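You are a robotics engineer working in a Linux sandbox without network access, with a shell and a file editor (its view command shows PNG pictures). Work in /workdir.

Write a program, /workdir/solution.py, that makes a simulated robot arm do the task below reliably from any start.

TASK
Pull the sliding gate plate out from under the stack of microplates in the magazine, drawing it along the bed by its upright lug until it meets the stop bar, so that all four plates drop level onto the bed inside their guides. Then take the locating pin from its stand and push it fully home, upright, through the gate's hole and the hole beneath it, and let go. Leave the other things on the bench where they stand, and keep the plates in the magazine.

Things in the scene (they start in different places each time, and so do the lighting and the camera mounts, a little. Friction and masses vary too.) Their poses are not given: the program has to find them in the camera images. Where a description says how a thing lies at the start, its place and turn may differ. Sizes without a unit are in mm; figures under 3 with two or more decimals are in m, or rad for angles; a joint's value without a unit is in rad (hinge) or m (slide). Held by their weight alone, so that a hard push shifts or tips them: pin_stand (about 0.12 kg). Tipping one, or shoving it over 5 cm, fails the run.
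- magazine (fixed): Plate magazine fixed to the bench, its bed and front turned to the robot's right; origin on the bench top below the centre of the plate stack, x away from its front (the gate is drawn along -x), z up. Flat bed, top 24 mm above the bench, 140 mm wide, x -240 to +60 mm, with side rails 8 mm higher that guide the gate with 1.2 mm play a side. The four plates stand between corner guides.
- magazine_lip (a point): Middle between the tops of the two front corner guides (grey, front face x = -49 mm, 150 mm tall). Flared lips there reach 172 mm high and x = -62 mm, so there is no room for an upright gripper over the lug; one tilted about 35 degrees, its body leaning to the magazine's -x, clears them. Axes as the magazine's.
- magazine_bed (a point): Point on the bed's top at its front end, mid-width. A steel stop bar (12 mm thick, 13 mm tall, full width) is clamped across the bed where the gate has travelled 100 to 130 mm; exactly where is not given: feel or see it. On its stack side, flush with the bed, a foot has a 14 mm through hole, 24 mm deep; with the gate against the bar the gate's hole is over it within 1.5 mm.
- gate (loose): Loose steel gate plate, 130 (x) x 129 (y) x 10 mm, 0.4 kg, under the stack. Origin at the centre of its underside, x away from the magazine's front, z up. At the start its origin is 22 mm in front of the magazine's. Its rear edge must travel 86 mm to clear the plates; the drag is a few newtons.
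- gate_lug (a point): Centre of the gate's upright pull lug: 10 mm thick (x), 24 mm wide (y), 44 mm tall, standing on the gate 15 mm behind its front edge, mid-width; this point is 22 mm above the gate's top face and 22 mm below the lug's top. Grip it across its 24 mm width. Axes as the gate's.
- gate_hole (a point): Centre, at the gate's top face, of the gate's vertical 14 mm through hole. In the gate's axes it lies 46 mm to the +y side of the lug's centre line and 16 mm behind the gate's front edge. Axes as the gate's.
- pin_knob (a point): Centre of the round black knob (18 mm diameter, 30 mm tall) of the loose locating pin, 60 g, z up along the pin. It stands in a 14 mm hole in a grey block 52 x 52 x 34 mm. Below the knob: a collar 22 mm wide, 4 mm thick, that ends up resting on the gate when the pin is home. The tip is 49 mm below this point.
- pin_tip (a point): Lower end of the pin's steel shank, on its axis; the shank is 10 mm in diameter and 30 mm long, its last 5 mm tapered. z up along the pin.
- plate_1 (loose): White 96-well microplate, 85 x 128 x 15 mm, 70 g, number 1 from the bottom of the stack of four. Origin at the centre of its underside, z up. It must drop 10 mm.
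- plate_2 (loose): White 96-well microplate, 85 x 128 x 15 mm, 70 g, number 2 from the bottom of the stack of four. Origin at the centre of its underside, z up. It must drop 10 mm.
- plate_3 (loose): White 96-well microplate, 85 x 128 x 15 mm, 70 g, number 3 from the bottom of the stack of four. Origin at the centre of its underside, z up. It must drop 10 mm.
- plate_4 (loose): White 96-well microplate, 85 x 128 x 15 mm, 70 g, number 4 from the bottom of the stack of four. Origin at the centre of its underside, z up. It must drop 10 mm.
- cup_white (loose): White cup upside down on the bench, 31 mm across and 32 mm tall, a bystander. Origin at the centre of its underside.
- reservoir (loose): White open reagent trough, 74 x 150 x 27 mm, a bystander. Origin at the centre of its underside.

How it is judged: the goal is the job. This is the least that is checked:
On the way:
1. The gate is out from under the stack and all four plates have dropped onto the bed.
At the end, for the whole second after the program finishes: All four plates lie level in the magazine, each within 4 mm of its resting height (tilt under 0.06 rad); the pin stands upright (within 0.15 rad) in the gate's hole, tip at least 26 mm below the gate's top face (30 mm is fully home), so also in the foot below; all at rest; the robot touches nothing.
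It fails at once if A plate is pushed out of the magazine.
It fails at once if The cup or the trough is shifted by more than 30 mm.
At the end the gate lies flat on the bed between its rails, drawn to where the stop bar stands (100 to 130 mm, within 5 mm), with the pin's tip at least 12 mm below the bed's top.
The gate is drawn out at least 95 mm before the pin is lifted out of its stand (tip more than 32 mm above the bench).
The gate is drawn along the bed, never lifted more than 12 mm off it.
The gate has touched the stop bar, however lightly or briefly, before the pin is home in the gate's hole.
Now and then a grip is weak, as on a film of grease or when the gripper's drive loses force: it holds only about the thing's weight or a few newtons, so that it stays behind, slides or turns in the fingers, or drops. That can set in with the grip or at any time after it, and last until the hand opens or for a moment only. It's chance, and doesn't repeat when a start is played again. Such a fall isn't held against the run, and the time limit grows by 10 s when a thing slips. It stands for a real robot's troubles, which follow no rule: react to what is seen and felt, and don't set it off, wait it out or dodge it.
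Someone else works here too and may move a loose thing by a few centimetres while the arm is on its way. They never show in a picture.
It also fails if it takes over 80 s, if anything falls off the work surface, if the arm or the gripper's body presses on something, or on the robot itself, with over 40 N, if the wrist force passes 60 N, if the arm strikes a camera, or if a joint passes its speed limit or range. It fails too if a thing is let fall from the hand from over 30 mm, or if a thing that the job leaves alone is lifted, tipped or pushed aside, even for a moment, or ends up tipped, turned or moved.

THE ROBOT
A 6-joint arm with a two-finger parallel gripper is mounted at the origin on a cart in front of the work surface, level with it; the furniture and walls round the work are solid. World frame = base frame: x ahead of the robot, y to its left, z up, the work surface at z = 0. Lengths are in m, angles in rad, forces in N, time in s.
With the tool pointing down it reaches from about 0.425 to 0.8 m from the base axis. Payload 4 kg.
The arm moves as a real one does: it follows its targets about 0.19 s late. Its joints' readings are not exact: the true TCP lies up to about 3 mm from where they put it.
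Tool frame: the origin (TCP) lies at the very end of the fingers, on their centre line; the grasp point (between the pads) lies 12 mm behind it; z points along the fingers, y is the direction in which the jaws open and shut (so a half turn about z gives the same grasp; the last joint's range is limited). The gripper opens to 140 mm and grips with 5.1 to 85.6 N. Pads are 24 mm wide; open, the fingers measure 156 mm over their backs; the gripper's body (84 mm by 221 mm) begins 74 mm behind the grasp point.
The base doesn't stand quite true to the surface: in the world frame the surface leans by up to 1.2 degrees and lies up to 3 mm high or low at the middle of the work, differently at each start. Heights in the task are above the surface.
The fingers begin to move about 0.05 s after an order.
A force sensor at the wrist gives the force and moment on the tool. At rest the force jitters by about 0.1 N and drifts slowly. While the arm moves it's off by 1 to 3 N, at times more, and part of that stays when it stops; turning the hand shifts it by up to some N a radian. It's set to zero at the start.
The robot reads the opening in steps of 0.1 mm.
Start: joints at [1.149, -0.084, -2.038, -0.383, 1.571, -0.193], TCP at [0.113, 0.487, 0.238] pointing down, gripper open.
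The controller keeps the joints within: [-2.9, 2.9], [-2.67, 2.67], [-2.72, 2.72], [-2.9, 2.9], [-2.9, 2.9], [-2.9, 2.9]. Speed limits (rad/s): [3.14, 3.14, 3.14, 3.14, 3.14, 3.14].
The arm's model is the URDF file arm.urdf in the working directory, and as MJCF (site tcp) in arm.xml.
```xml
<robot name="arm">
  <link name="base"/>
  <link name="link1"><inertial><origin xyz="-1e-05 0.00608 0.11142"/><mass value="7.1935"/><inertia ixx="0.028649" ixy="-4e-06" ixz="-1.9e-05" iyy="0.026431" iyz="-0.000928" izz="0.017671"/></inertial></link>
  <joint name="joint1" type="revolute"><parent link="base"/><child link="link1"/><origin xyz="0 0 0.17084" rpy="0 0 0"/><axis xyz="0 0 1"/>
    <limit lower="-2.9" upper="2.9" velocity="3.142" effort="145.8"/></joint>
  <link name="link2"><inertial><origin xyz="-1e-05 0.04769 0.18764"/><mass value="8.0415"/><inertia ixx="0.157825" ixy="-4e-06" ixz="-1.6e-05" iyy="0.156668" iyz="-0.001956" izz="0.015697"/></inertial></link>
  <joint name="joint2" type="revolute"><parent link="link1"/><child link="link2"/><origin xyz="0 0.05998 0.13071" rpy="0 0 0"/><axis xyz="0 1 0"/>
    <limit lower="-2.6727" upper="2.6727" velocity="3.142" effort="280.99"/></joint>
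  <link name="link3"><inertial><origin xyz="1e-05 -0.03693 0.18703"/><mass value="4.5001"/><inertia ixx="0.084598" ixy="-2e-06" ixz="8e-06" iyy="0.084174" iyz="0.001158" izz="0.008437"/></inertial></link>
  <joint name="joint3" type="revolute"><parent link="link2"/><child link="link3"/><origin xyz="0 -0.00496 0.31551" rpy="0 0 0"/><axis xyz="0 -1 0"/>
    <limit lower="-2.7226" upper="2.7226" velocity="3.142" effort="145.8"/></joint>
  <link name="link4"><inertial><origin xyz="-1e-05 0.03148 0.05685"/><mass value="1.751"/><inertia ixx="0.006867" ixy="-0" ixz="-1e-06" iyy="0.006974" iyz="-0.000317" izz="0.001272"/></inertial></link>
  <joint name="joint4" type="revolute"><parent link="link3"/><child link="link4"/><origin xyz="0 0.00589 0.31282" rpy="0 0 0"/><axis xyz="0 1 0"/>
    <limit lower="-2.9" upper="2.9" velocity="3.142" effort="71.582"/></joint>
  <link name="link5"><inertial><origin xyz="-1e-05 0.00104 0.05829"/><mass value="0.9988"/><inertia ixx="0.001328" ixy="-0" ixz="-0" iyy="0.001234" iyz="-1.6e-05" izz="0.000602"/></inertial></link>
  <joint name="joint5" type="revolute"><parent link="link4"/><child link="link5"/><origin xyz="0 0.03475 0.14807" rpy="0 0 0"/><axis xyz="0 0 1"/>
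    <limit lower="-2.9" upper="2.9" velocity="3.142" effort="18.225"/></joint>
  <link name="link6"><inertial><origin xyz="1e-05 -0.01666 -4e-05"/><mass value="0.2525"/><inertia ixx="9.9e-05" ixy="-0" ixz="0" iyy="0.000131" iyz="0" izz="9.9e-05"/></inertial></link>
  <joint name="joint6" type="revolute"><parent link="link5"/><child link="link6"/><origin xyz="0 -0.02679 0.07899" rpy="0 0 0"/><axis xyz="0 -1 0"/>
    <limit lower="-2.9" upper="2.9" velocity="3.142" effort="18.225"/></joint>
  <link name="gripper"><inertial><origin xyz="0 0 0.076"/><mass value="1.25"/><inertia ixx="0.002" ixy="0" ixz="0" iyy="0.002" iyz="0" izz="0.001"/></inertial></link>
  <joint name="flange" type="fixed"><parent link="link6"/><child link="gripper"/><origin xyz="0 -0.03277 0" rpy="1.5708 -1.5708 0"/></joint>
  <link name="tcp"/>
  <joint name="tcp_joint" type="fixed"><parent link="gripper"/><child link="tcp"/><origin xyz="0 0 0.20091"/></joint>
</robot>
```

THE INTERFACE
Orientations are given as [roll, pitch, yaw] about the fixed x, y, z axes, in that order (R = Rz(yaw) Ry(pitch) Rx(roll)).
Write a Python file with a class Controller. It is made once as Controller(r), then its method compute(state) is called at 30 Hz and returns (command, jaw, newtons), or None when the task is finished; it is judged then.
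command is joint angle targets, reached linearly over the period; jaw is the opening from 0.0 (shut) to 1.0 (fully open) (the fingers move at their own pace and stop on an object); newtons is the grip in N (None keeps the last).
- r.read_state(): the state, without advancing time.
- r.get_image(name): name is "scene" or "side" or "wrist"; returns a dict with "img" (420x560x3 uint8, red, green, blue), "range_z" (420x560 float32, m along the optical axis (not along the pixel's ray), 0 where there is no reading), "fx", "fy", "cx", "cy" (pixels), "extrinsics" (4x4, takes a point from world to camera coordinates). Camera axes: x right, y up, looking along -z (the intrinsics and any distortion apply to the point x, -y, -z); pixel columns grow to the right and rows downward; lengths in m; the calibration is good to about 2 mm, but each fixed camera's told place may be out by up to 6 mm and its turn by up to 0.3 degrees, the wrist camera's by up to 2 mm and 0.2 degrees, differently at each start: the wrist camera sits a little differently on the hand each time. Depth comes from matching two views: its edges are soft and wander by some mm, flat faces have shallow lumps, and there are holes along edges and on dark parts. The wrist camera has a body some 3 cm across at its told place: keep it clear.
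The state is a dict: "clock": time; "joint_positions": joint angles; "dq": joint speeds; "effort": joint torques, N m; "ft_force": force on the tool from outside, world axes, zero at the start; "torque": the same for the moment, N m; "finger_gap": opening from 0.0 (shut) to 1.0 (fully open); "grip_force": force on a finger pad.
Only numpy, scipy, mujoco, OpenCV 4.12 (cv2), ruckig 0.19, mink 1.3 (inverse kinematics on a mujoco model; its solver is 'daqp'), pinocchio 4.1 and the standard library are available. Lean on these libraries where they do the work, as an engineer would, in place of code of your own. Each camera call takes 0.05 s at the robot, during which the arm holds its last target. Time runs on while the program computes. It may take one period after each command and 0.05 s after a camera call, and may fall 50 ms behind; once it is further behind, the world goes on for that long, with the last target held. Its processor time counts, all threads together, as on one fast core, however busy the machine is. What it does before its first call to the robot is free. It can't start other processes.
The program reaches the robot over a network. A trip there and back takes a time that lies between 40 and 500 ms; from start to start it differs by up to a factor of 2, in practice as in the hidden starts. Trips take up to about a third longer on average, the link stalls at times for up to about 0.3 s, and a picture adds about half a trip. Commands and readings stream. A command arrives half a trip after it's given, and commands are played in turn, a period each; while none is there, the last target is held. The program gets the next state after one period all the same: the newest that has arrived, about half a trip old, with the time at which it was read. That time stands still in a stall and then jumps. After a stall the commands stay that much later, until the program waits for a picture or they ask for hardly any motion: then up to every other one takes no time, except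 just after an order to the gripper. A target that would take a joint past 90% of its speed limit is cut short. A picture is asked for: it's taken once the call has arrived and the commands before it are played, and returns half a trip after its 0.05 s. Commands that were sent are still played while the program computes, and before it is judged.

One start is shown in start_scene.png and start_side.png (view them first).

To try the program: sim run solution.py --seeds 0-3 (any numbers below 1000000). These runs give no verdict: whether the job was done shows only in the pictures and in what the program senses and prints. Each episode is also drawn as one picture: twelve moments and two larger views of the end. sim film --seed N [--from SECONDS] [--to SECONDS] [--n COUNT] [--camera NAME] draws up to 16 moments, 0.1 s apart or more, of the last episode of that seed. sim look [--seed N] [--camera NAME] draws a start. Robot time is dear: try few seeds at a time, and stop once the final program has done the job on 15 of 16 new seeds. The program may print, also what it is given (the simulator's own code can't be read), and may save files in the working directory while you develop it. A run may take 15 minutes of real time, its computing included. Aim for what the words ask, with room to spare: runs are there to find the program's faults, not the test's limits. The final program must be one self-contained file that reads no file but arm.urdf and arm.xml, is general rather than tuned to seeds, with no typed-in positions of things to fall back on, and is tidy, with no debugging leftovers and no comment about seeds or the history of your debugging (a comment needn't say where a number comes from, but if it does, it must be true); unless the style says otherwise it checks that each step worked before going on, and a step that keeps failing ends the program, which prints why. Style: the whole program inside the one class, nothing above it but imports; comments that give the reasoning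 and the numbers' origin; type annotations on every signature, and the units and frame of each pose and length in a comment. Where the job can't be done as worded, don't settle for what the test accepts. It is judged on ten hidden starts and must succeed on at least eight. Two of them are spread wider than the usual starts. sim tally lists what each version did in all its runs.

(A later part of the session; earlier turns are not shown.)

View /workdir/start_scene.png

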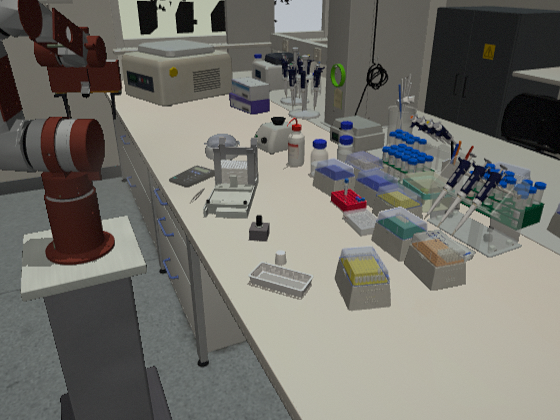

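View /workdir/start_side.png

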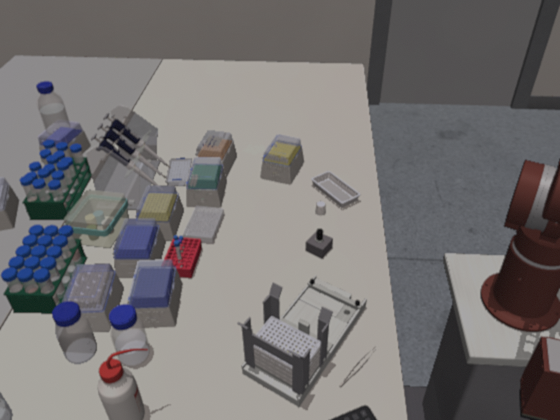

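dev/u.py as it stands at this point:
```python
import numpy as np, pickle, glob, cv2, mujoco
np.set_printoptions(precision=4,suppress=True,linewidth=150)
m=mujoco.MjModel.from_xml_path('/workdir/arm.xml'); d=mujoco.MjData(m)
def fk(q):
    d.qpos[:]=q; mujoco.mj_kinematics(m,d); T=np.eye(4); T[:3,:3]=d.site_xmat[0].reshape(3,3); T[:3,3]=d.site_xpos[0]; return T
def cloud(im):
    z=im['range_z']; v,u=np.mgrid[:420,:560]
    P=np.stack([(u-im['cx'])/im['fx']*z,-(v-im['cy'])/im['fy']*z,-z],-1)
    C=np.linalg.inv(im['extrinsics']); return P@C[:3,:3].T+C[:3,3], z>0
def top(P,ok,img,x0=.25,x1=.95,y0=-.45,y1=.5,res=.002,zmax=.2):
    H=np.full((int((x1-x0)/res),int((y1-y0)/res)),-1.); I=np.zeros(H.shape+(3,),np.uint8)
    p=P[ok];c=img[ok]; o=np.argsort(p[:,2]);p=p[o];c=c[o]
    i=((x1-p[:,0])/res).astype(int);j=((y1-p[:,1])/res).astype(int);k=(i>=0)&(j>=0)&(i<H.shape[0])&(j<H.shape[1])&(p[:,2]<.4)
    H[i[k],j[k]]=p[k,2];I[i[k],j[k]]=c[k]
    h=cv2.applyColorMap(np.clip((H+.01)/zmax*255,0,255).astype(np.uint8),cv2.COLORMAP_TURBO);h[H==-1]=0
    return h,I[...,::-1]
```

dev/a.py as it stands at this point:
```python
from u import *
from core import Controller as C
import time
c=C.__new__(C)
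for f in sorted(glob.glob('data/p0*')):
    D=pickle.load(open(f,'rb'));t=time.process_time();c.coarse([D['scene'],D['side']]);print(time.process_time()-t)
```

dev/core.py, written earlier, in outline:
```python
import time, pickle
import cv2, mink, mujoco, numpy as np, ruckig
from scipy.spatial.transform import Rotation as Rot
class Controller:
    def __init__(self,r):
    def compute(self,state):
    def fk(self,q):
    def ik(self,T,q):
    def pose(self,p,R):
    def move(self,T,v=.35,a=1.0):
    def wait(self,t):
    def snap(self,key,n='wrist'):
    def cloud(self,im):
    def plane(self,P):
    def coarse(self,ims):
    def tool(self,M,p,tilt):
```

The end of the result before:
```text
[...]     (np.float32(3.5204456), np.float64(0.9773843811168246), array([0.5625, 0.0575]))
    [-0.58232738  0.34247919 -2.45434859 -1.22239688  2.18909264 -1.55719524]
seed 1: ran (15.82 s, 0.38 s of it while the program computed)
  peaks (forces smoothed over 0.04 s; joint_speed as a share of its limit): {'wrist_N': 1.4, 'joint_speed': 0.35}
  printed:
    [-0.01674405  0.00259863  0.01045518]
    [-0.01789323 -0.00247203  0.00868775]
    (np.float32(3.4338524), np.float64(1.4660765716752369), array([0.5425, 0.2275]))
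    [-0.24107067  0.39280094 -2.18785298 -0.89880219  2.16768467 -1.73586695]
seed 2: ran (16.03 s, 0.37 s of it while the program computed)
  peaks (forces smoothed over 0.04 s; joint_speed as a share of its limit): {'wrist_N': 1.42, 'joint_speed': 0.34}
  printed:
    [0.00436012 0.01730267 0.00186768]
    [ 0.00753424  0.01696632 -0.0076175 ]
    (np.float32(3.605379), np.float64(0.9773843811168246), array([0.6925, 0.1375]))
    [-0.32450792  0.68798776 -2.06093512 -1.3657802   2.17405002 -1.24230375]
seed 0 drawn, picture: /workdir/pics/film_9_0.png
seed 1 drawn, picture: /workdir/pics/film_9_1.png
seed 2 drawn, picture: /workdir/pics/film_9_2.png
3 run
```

```bash
cd /workdir; cat > dev/a.py <<'E'
from u import *
for n,f in enumerate(sorted(glob.glob('data/p1*'))):
    D=pickle.load(open(f,'rb'));t=[]
    for k in 'abcdefg':
        im=D[k];P,ok=cloud(im);Mi=np.linalg.inv(D['M']);P=P@Mi[:3,:3].T+Mi[:3,3]
        h=cv2.applyColorMap(np.clip((P[...,2]+.01)/.11*255,0,255).astype(np.uint8),cv2.COLORMAP_TURBO);h[~ok]=0
        t+=[im['img'][...,::-1],h]
    t+=[t[0]*0]*2
    cv2.imwrite('pics/a%d.png'%n,np.vstack([np.hstack(t[i:i+4]) for i in range(0,16,4)]))
E
python3 dev/a.py
```

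View /workdir/pics/a0.png

View /workdir/pics/film_9_0.png

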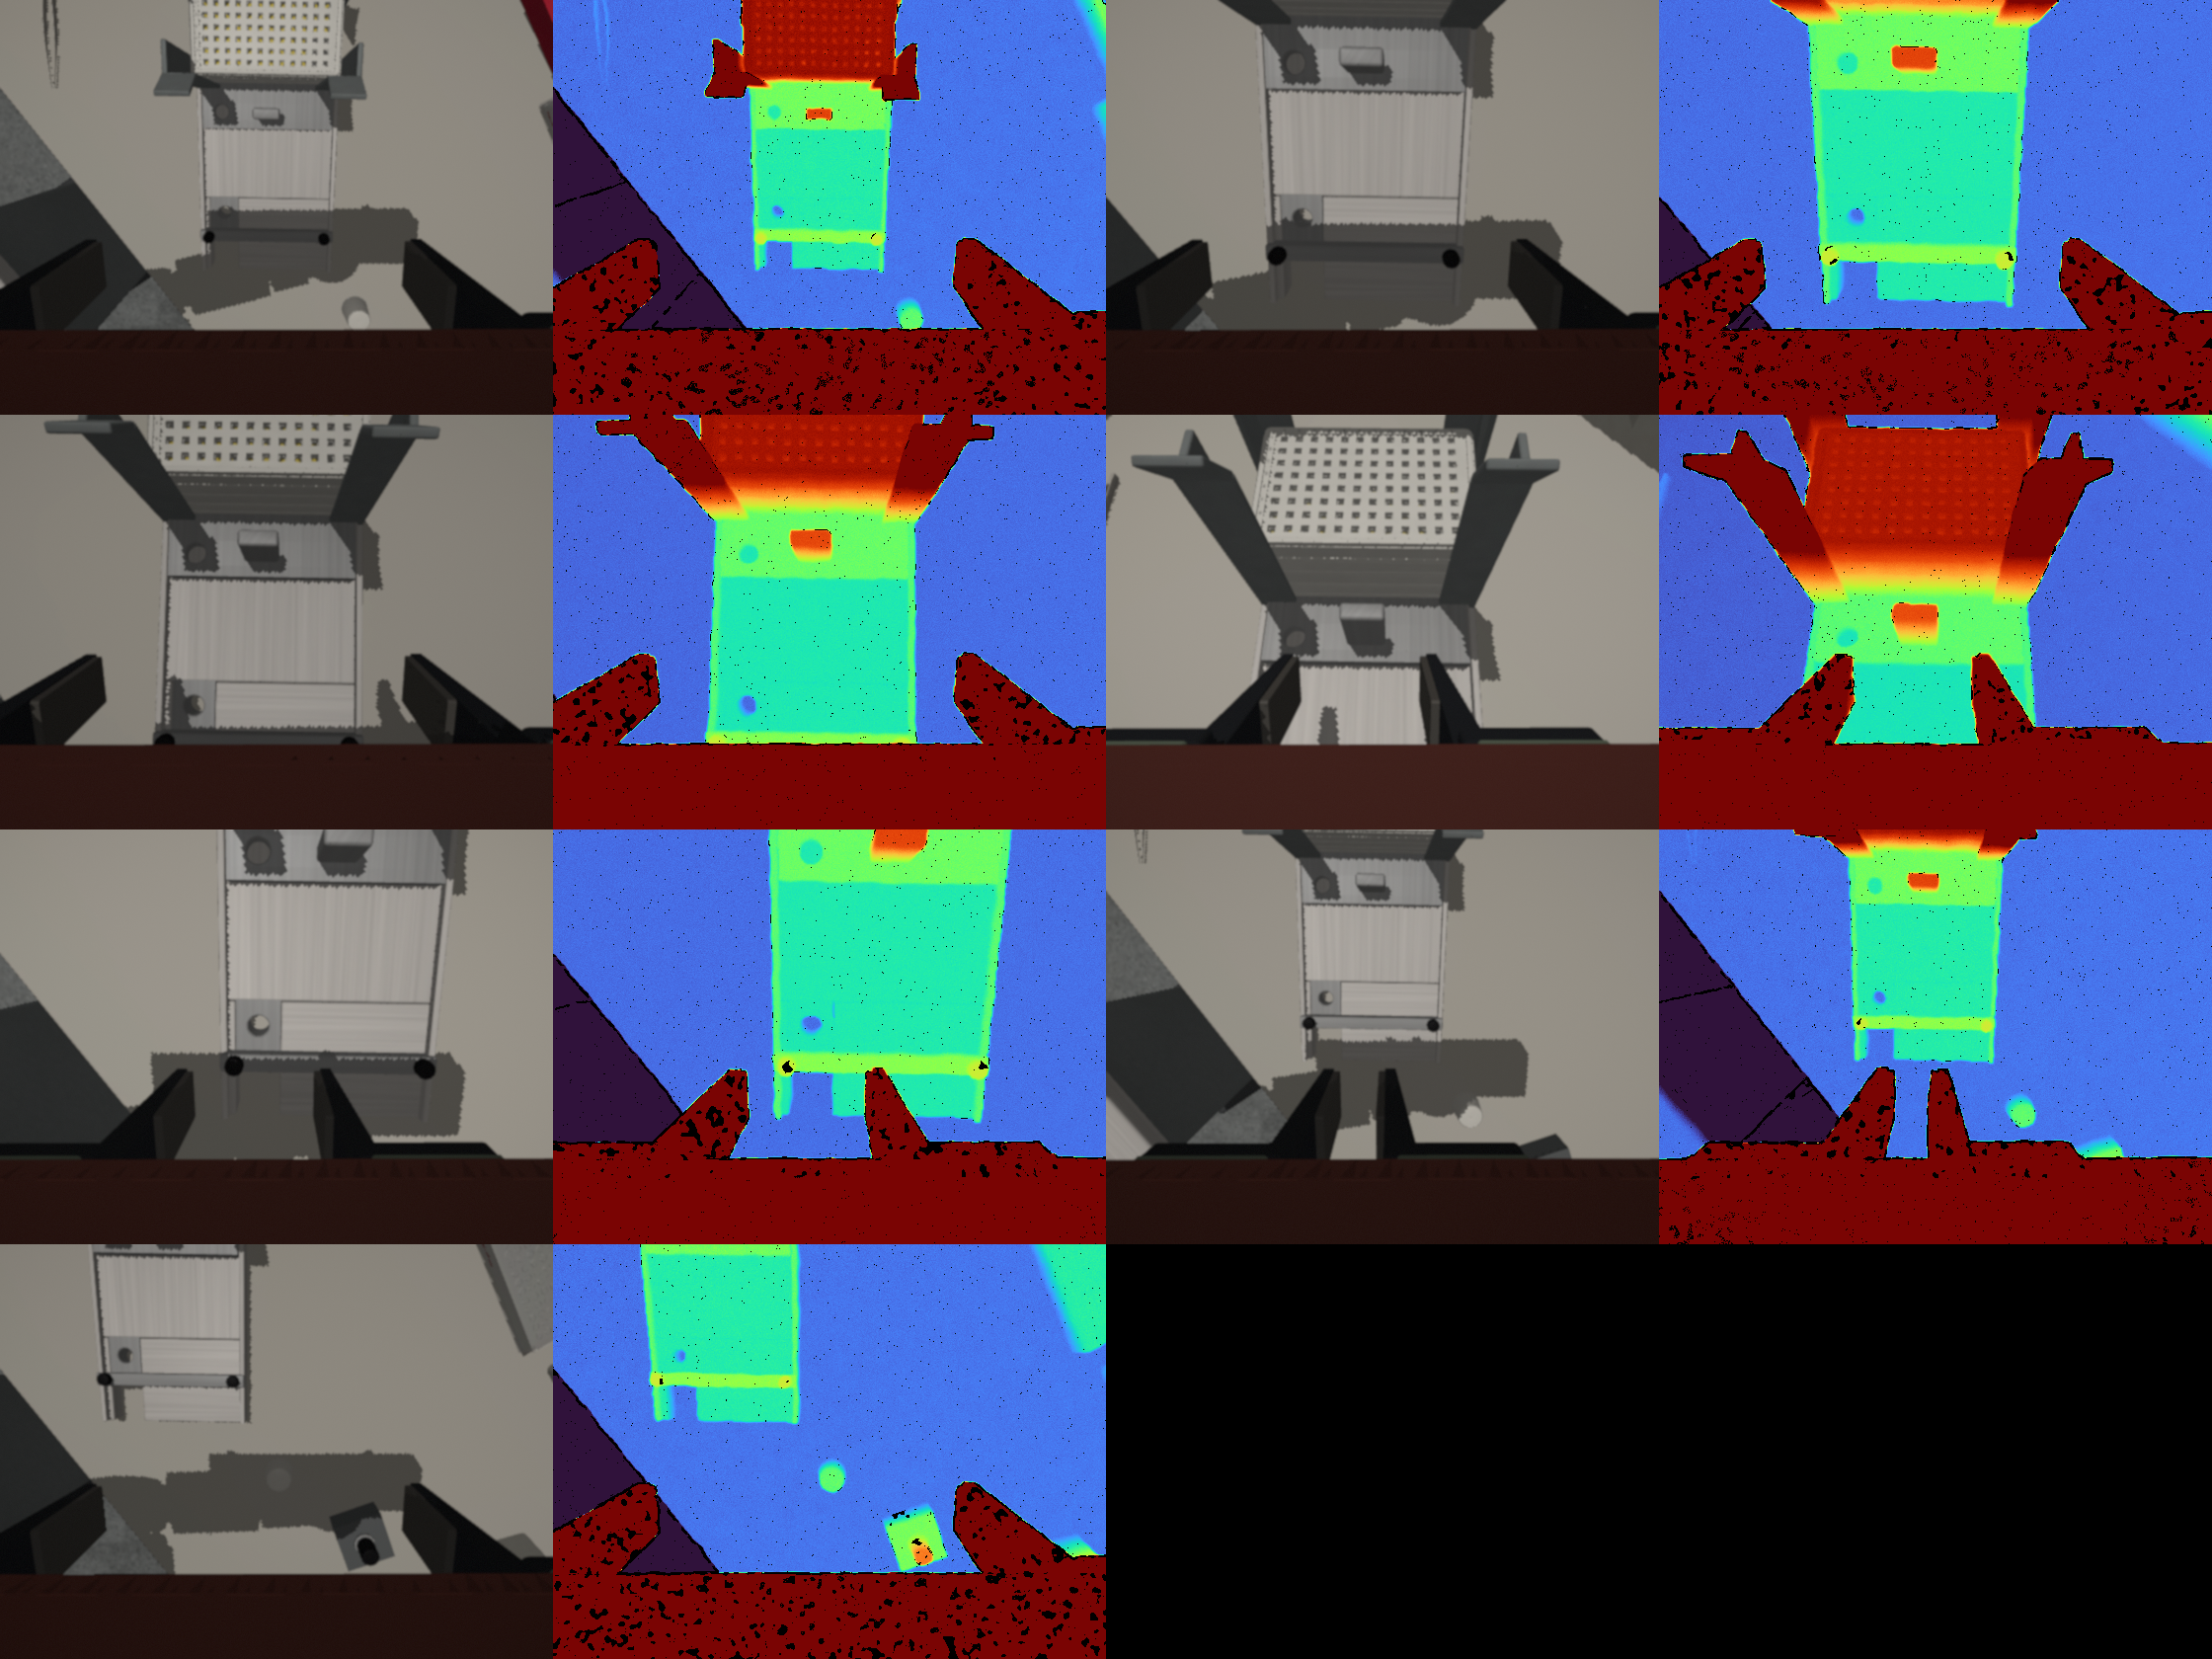

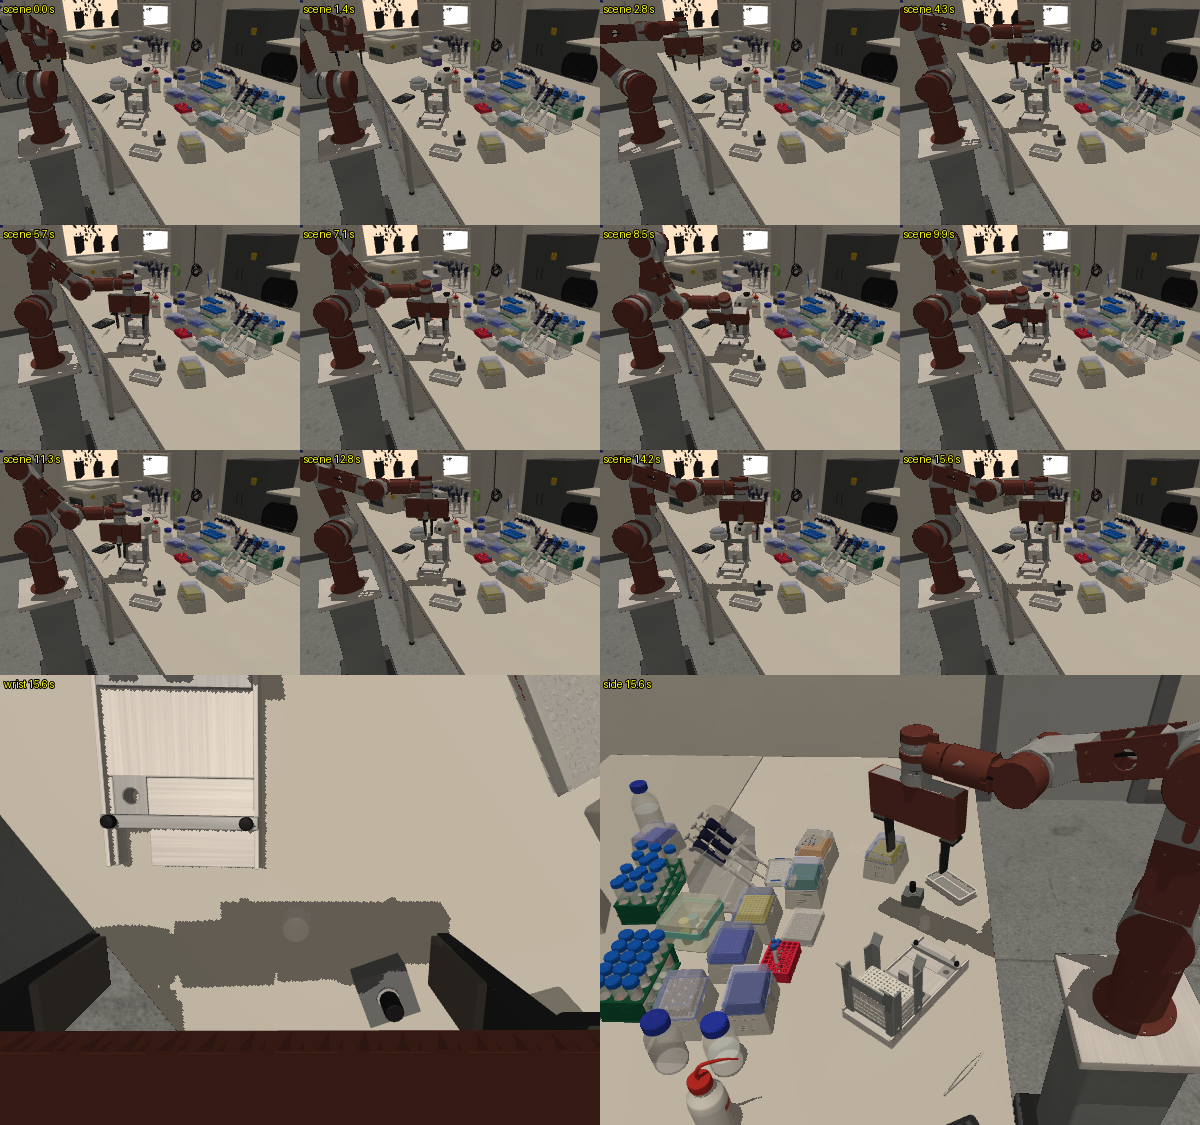

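```bash
cd /workdir; cat > dev/a.py <<'E'
from u import *
from core import Controller as C
c=C.__new__(C)
import matplotlib; matplotlib.use('Agg'); import matplotlib.pyplot as plt
fig,ax=plt.subplots(3,3,figsize=(21,13))
for n,f in enumerate(sorted(glob.glob('data/p1*'))):
    D=pickle.load(open(f,'rb'));t=[]
    for j,k in enumerate('abcdefg'):
        im=D[k];P,ok=cloud(im);Mi=np.linalg.inv(D['M']);P=P[ok];
        P=P[P[:,0]>.32]; pl=c.plane(P); P=P@Mi[:3,:3].T+Mi[:3,3]; pl2=c.plane(P)
        P[:,2]-=P[:,:2]@pl2[:2]+pl2[2]
        b=P[(abs(P[:,0]+.13)<.02)&(abs(P[:,1])<.04)&(P[:,2]<.05),2]
        print(n,k,pl,pl2,np.median(b),b.std())
        if k in 'abe':
            Q=P[P[:,2]<.085]*1000;a=ax[n,'abe'.index(k)];a.scatter(Q[:,0],Q[:,1],c=Q[:,2],s=2,cmap='nipy_spectral',vmin=0,vmax=80);a.set_xlim(-260,-30);a.set_ylim(-90,90);a.set_aspect(1);a.grid()
    im=D['f'];P,ok=cloud(im);Ti=np.linalg.inv(fk(im['st']['joint_positions']));P=P[ok]@Ti[:3,:3].T+Ti[:3,3]
    for z in(0,-.01,-.02,-.03,-.05):
        Q=P[(abs(P[:,2]-z+.003)<.003)&(abs(P[:,1])<.04)]*1000
        print(z,[ (np.percentile(Q[s*Q[:,1]>0,1],[2,50,98]).round(1),np.percentile(Q[s*Q[:,1]>0,0],[2,50,98]).round(1)) for s in(1,-1)],im['st']['finger_gap']*140)
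plt.tight_layout();plt.savefig('pics/a.png',dpi=90)
E
python3 dev/a.py
```

View /workdir/pics/a.png

```text
Traceback (most recent call last):
  File "/workdir/dev/a.py", line 4, in <module>
    import matplotlib; matplotlib.use('Agg'); import matplotlib.pyplot as plt
    ^^^^^^^^^^^^^^^^^
ModuleNotFoundError: No module named 'matplotlib'
```

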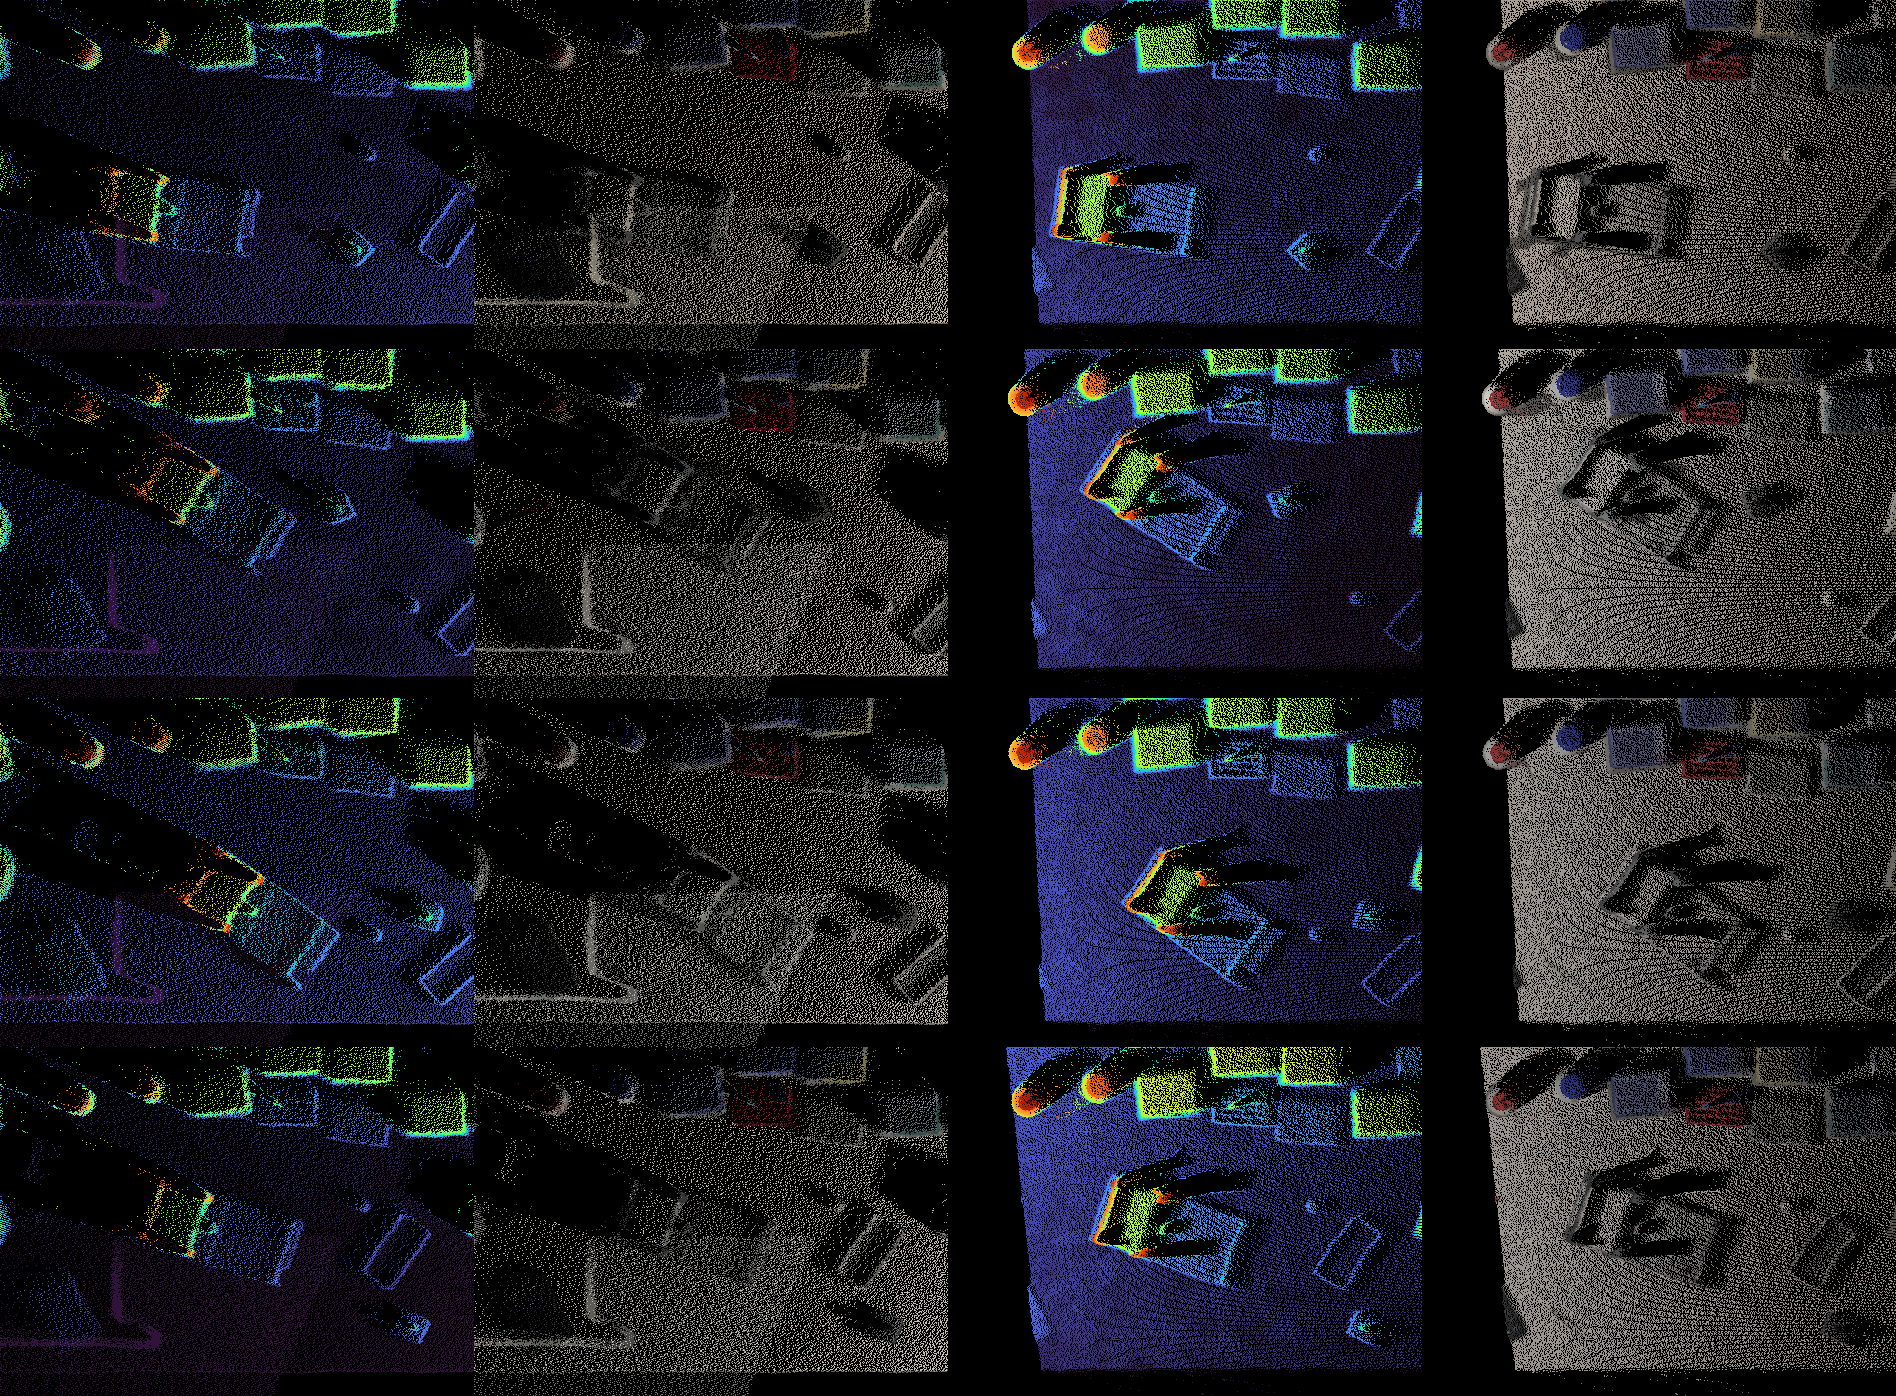

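```bash
cd /workdir; cat >> dev/u.py <<'E'
def scat(Q,x0,x1,y0,y1,s=3,z0=0,z1=80,ax=(0,1,2)):
    I=np.zeros((int((y1-y0)*s),int((x1-x0)*s),3),np.uint8)
    Q=Q[:,ax];Q=Q[np.argsort(Q[:,2])]
    col=cv2.applyColorMap(np.clip((Q[:,2:3]-z0)/(z1-z0)*255,0,255).astype(np.uint8),cv2.COLORMAP_TURBO)[:,0]
    j=((Q[:,0]-x0)*s).astype(int);i=((y1-Q[:,1])*s).astype(int);k=(i>=0)&(j>=0)&(i<I.shape[0]-1)&(j<I.shape[1]-1)
    for a in(0,1):
        for b in(0,1): I[i[k]+a,j[k]+b]=col[k]
    for x in range(int(np.ceil(x0/20))*20,x1,20): cv2.line(I,(int((x-x0)*s),0),(int((x-x0)*s),2000),(90,90,90));cv2.putText(I,str(x),(int((x-x0)*s),12),0,.4,(255,255,255))
    for y in range(int(np.ceil(y0/20))*20,y1,20): cv2.line(I,(0,int((y1-y)*s)),(2000,int((y1-y)*s)),(90,90,90));cv2.putText(I,str(y),(0,int((y1-y)*s)),0,.4,(255,255,255))
    return I
def grid(t,n):
    t=t+[t[0]*0]*(-len(t)%n);return np.vstack([np.hstack(t[i:i+n]) for i in range(0,len(t),n)])
E
cat > dev/a.py <<'E'
from u import *
from core import Controller as C
c=C.__new__(C);t=[]
for n,f in enumerate(sorted(glob.glob('data/p1*'))):
    D=pickle.load(open(f,'rb'))
    for j,k in enumerate('abcdefg'):
        im=D[k];P,ok=cloud(im);Mi=np.linalg.inv(D['M']);P=P[ok];
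        P=P[P[:,0]>.32]; pl=c.plane(P); P=P@Mi[:3,:3].T+Mi[:3,3]; pl2=c.plane(P)
        P[:,2]-=P[:,:2]@pl2[:2]+pl2[2]
        b=P[(abs(P[:,0]+.13)<.02)&(abs(P[:,1])<.04)&(P[:,2]<.05),2]
        print(n,k,pl,pl2,np.median(b),b.std())
        if k in 'abe': t.append(scat(P[P[:,2]<.085]*1000,-260,-30,-90,90))
    im=D['f'];P,ok=cloud(im);Ti=np.linalg.inv(fk(im['st']['joint_positions']));P=P[ok]@Ti[:3,:3].T+Ti[:3,3]
    for z in(0,-.01,-.02,-.03,-.05):
        Q=P[(abs(P[:,2]-z+.003)<.003)&(abs(P[:,1])<.04)]*1000
        print(z,*[ (np.percentile(Q[s*Q[:,1]>0,1],[2,50,98]).round(1),np.percentile(Q[s*Q[:,1]>0,0],[2,50,98]).round(1)) for s in(1,-1)],im['st']['finger_gap']*140)
cv2.imwrite('pics/a.png',grid(t,3))
L=D['log'];print(np.c_[L[::8,0],(L[::8,4:7]-L[::8,1:4])*1000,L[::8,7:10],L[::8,13]])
E
python3 dev/a.py
```

View /workdir/pics/a.png

```text
0 a [-0.0043  0.0113  0.0091] [-0.0012 -0.0016  0.0051] 0.02390594365645913 0.0008388812042530229
0 b [-0.0044  0.0111  0.0085] [-0.0014 -0.0017  0.0045] 0.023920523485103345 0.0007048883400429414
0 c [-0.0031  0.0105  0.0071] [-0.0012 -0.0031  0.0038] 0.023949805179204243 0.0007024106260859807
0 d [-0.0016  0.0096  0.0053] [-0.0011 -0.0048  0.0028] 0.023992188826562694 0.002255917847981442
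0 e [-0.0044  0.0111  0.0083] [-0.0015 -0.0017  0.0043] 0.023950559502599583 0.0006891613711085343
0 f [-0.0045  0.0112  0.009 ] [-0.0014 -0.0015  0.0049] 0.023894317661914785 0.0008249320763218598
0 g [-0.0044  0.0113  0.0091] [-0.0013 -0.0016  0.0051] 0.02399297355304922 0.0008218851345225514
0 (array([ 7.5, 12.6, 21.4]), array([-13.3,   9.1,   9.7])) (array([-22. , -12.2,  -8.9]), array([-28.8,   9. ,  10.4])) 18.228107646305
-0.01 (array([ 7.7, 13.1, 19.2]), array([-10.5,   9.8,  10.4])) (array([-18.1, -10.1,  -8.6]), array([-19.6,   9. ,  10.5])) 18.228107646305
-0.02 (array([ 8.1, 12.5, 17.2]), array([-7.3, 10.1, 10.8])) (array([-19.3,  -9.8,  -8.6]), array([-14. ,   9.2,  10.3])) 18.228107646305
-0.03 (array([ 8.4, 12.8, 18.7]), array([-4.5,  9.8, 10.4])) (array([-20.4, -10.5,  -8.8]), array([-11.1,   9.3,  10.5])) 18.228107646305
-0.05 (array([ 9.4, 11.1, 19.7]), array([-5.5,  7.4, 10.7])) (array([-19.7, -10.9,  -8.8]), array([-5.4,  4.5, 10.8])) 18.228107646305
1 a [0.0044 0.012  0.0007] [-0.0059 -0.0002  0.0055] 0.02377802031596925 0.0008513101105456105
1 b [0.0038 0.0121 0.0005] [-0.0061  0.0003  0.0049] 0.023878526602815732 0.0007009639683526858
1 c [ 0.0045  0.0119 -0.0007] [-0.0059 -0.0003  0.0041] 0.023906866475135187 0.0006882190840829786
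1 d [ 0.0053  0.0119 -0.0022] [-0.0055 -0.0009  0.0032] 0.024043111121534327 0.002395212967894119
1 e [0.0037 0.012  0.0005] [-0.0062  0.0004  0.0048] 0.023952301713670042 0.0006943409585589285
1 f [0.0042 0.0122 0.0007] [-0.0058  0.0001  0.0054] 0.02384636646631838 0.0008026248071339601
1 g [0.0037 0.0124 0.0008] [-0.0059  0.0006  0.0051] nan nan
0 (array([ 7. , 13.1, 28.2]), array([-25.9,   8.8,  10.1])) (array([-26.1, -13.8,  -9.4]), array([-22.4,   9. ,  10.1])) 18.228107646305
-0.01 (array([ 7.9, 12.7, 20.7]), array([-8.1,  9.6, 10.2])) (array([-29.1, -10.8,  -9. ]), array([-15.9,   8.8,  10. ])) 18.228107646305
-0.02 (array([ 7.7, 13.5, 18.5]), array([-17.3,   9.7,  10.2])) (array([-20.3, -11. ,  -8.9]), array([-10.6,   8.8,  10.1])) 18.228107646305
-0.03 (array([ 8.1, 14.3, 26.3]), array([-11.6,   9.8,  10.5])) (array([-21.5, -10.4,  -8.8]), array([-13.8,   9. ,  10.1])) 18.228107646305
-0.05 (array([ 9. , 10.8, 19.8]), array([-5.3,  7.2, 10.1])) (array([-20. , -11.6,  -9.1]), array([-5.9,  5.1, 10.2])) 18.228107646305
2 a [-0.0184 -0.003   0.0108] [-0.0006  0.0004  0.0017] 0.024010905940198043 0.0008273812164739819
2 b [-0.0186 -0.0028  0.0107] [-0.0004  0.0007  0.0015] 0.02394247939348524 0.0007050567173034828
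2 c [-0.0172 -0.003   0.0093] [-0.0004 -0.0008  0.0008] 0.023973192129993968 0.0006965867010350207
2 d [-0.0159 -0.0031  0.0079] [-0.0004 -0.002   0.0002] 0.02399765271644406 0.001849227590975115
2 e [-0.0185 -0.0028  0.0104] [-0.0004  0.0006  0.0013] 0.02396265469812493 0.0006940145361363585
2 f [-0.0184 -0.0028  0.0107] [-0.0004  0.0004  0.0016] 0.023939183923018553 0.0008096736088582391
2 g [-0.0185 -0.0029  0.0103] [-0.0005  0.0006  0.0011] nan nan
0 (array([ 6.2, 11.3, 18.8]), array([-7.4,  9.7, 10.2])) (array([-21.8, -13.3, -10.7]), array([-14.5,   8.5,  10.6])) 18.228107646305
-0.01 (array([ 6.3, 11.6, 17.5]), array([-5.7,  9.7, 10.7])) (array([-22.4, -12.1, -10.3]), array([-13.7,   9.2,  10.6])) 18.228107646305
-0.02 (array([ 6.5, 11.5, 18.8]), array([-4.8, 10. , 10.7])) (array([-25. , -11.8, -10.5]), array([-10.1,   8.6,  10.6])) 18.228107646305
-0.03 (array([ 6.4, 11.8, 17.1]), array([-8.3, 10.2, 11. ])) (array([-21. , -11.2, -10.6]), array([-11.7,   5.5,  10.5])) 18.228107646305
-0.05 (array([ 7.5,  9.5, 18.4]), array([-4.,  9., 11.])) (array([-21.4, -13. , -10.7]), array([-5.3,  4.4, 10.9])) 18.228107646305
[[  0.       0.       0.       0.       0.       0.       0.       1.    ]
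 [  0.9     -0.5225  -1.2436 -18.6193   0.1006   0.4544  -0.2439   1.    ]
 [  1.1667  -0.4172  -1.0211 -40.0681  -1.3187  -0.5709  -2.1001   1.    ]
 [  1.4333  -0.1848   0.2893  -7.9953   1.877    1.1426  -0.2737   1.    ]
 [  1.6917 -23.083   20.607   -0.1114  -0.7208   0.207   -0.6021   1.    ]
 [  1.9667 -59.5781  55.9205   4.3539  -1.1033   2.651    0.6092   1.    ]
 [  2.2333 -66.5442  63.9583   5.8565   3.1004   1.2116  -1.1119   1.    ]
 [  2.5    -67.2831  64.7825   5.9122   1.4006   1.3767   0.4112   1.    ]
 [  2.7583 -69.9989  66.9209   6.1613  -1.266   -0.4963   3.2023   1.    ]
 [  3.0333 -68.487   65.1082   5.6305   0.7171  -0.8071  -0.3983   1.    ]
 [  3.3    -53.7806  51.0134   4.3889   0.4402   1.0385  -1.0861   1.    ]
 [  3.5667 -14.0251  11.7979   0.088   -0.1825  -1.0446  -1.8848   1.    ]
 [  3.8167  -1.8809   1.4842   0.0302   0.6862   0.1808  -0.3276   1.    ]
 [  4.1     -0.3355   0.5336   0.142   -0.1668   0.3323  -0.2884   1.    ]
 [  4.5083   0.3093   1.7496   7.7906  -0.0981   0.2777  -0.1773   1.    ]
 [  4.7917   3.2497  11.6025  54.6818  -0.6765  -0.1154   1.2798   1.    ]
 [  5.05     4.1557  12.6412  58.8857  -1.7049  -0.4114  -0.3271   1.    ]
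 [  5.325    0.1503   2.2582  10.1362  -1.0679  -0.4868  -0.629    1.    ]
 [  5.5917   0.7072   0.1538   1.6071   0.2974   0.3245  -0.0031   1.    ]
 [  5.8417   0.3053   0.0896   0.5564   0.32    -0.0408   0.1338   1.    ]
 [  6.2667  -0.2314  -3.2476   1.7348  -0.1878   0.2596   0.3222   1.    ]
 [  6.5167  -1.0225 -11.4341   6.1247  -0.0053  -0.2046   0.2853   1.    ]
 [  6.8     -0.7724  -4.7362   1.0516  -0.5167   0.2695  -1.7071   1.    ]
 [  7.0667   0.0472  -0.7519   0.1757   0.4205  -0.3943  -0.1269   1.    ]
 [  7.325    0.0594   0.0852   0.1368   0.0349  -0.2356  -0.0388   1.    ]
 [  7.75    -0.3268  -3.9873   3.1267  -0.1536  -0.5709   0.4068   0.9132]
 [  8.0083  -1.4426 -21.6755  17.347   -0.9573   0.6777   1.2853   0.5136]
 [  8.2833  -1.2709 -10.3452   6.2275  -0.9991   0.7312   0.1148   0.4005]
 [  8.55    -0.0183  -1.3784   0.3215  -0.0158   0.3574  -0.1593   0.3996]
 [  8.8167   0.1869  -0.067    0.3599  -0.02    -0.2411  -0.0122   0.3996]
 [  9.2333   1.6604   2.2686  -0.5865   0.1039   0.043    0.0139   0.3996]
 [  9.5     17.382   23.7459  -8.0618   0.1733   0.1179  -1.4132   0.3996]
 [  9.7667  24.1152  33.7563 -10.6287   0.6338   0.0793   1.5578   0.3996]
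 [ 10.0333   7.726   11.8834  -3.0967   0.3666  -0.236    0.0036   0.3996]
 [ 10.3      0.8355   1.4214  -0.1084   0.9957  -0.3815   0.1061   0.3996]
 [ 10.5667   0.0948   0.0199  -0.1021   0.2857   0.3728  -0.1648   0.3996]
 [ 10.9917  -2.6849   0.2341  -7.5451   0.6353   0.1082   0.0478   0.302 ]
 [ 11.2583 -19.2957   1.8031 -53.4685   0.4483   0.6903  -0.461    0.1311]
 [ 11.525  -18.7696   1.8137 -57.1964   0.332   -1.862   -1.253    0.1302]
 [ 11.7917  -3.6533   0.3599 -12.827    1.2089   0.6403   1.0869   0.1302]
 [ 12.0583  -1.0242   0.103   -2.1354   0.2967   0.1517   0.0371   0.1302]
 [ 12.325   -0.3021   0.0268  -0.5404   0.3926   0.0283  -0.0686   0.1302]
 [ 12.7417   1.3186  12.294   -0.1171  -0.1374   0.1164   0.3303   0.2767]
 [ 13.       7.7135  65.9991   0.0884   0.0627   0.2985   1.2173   0.6826]
 [ 13.275   10.6887  84.5779   0.1521   1.858    1.9907  -0.0176   0.9946]
 [ 13.5333   7.1283  58.9488   0.1347  -0.8186  -0.1197  -0.6873   1.    ]
 [ 13.8083   0.4643   8.9606  -0.1572   0.7441  -1.9538  -0.4624   1.    ]
 [ 14.075    0.0753   1.3193   0.0371   0.2744   0.3067   0.1536   1.    ]
 [ 14.3417   0.0524   0.4144   0.0167  -0.0339   0.3279   0.2049   1.    ]]
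numpy/_core/fromnumeric.py:3860: RuntimeWarning: Mean of empty slice.
  return _methods._mean(a, axis=axis, dtype=dtype,
numpy/_core/_methods.py:144: RuntimeWarning: invalid value encountered in scalar divide
  ret = ret.dtype.type(ret / rcount)
numpy/_core/_methods.py:222: RuntimeWarning: Degrees of freedom <= 0 for slice
  ret = _var(a, axis=axis, dtype=dtype, out=out, ddof=ddof,
numpy/_core/_methods.py:180: RuntimeWarning: invalid value encountered in divide
  arrmean = um.true_divide(arrmean, div, out=arrmean,
numpy/_core/_methods.py:214: RuntimeWarning: invalid value encountered in scalar divide
  ret = ret.dtype.type(ret / rcount)
```

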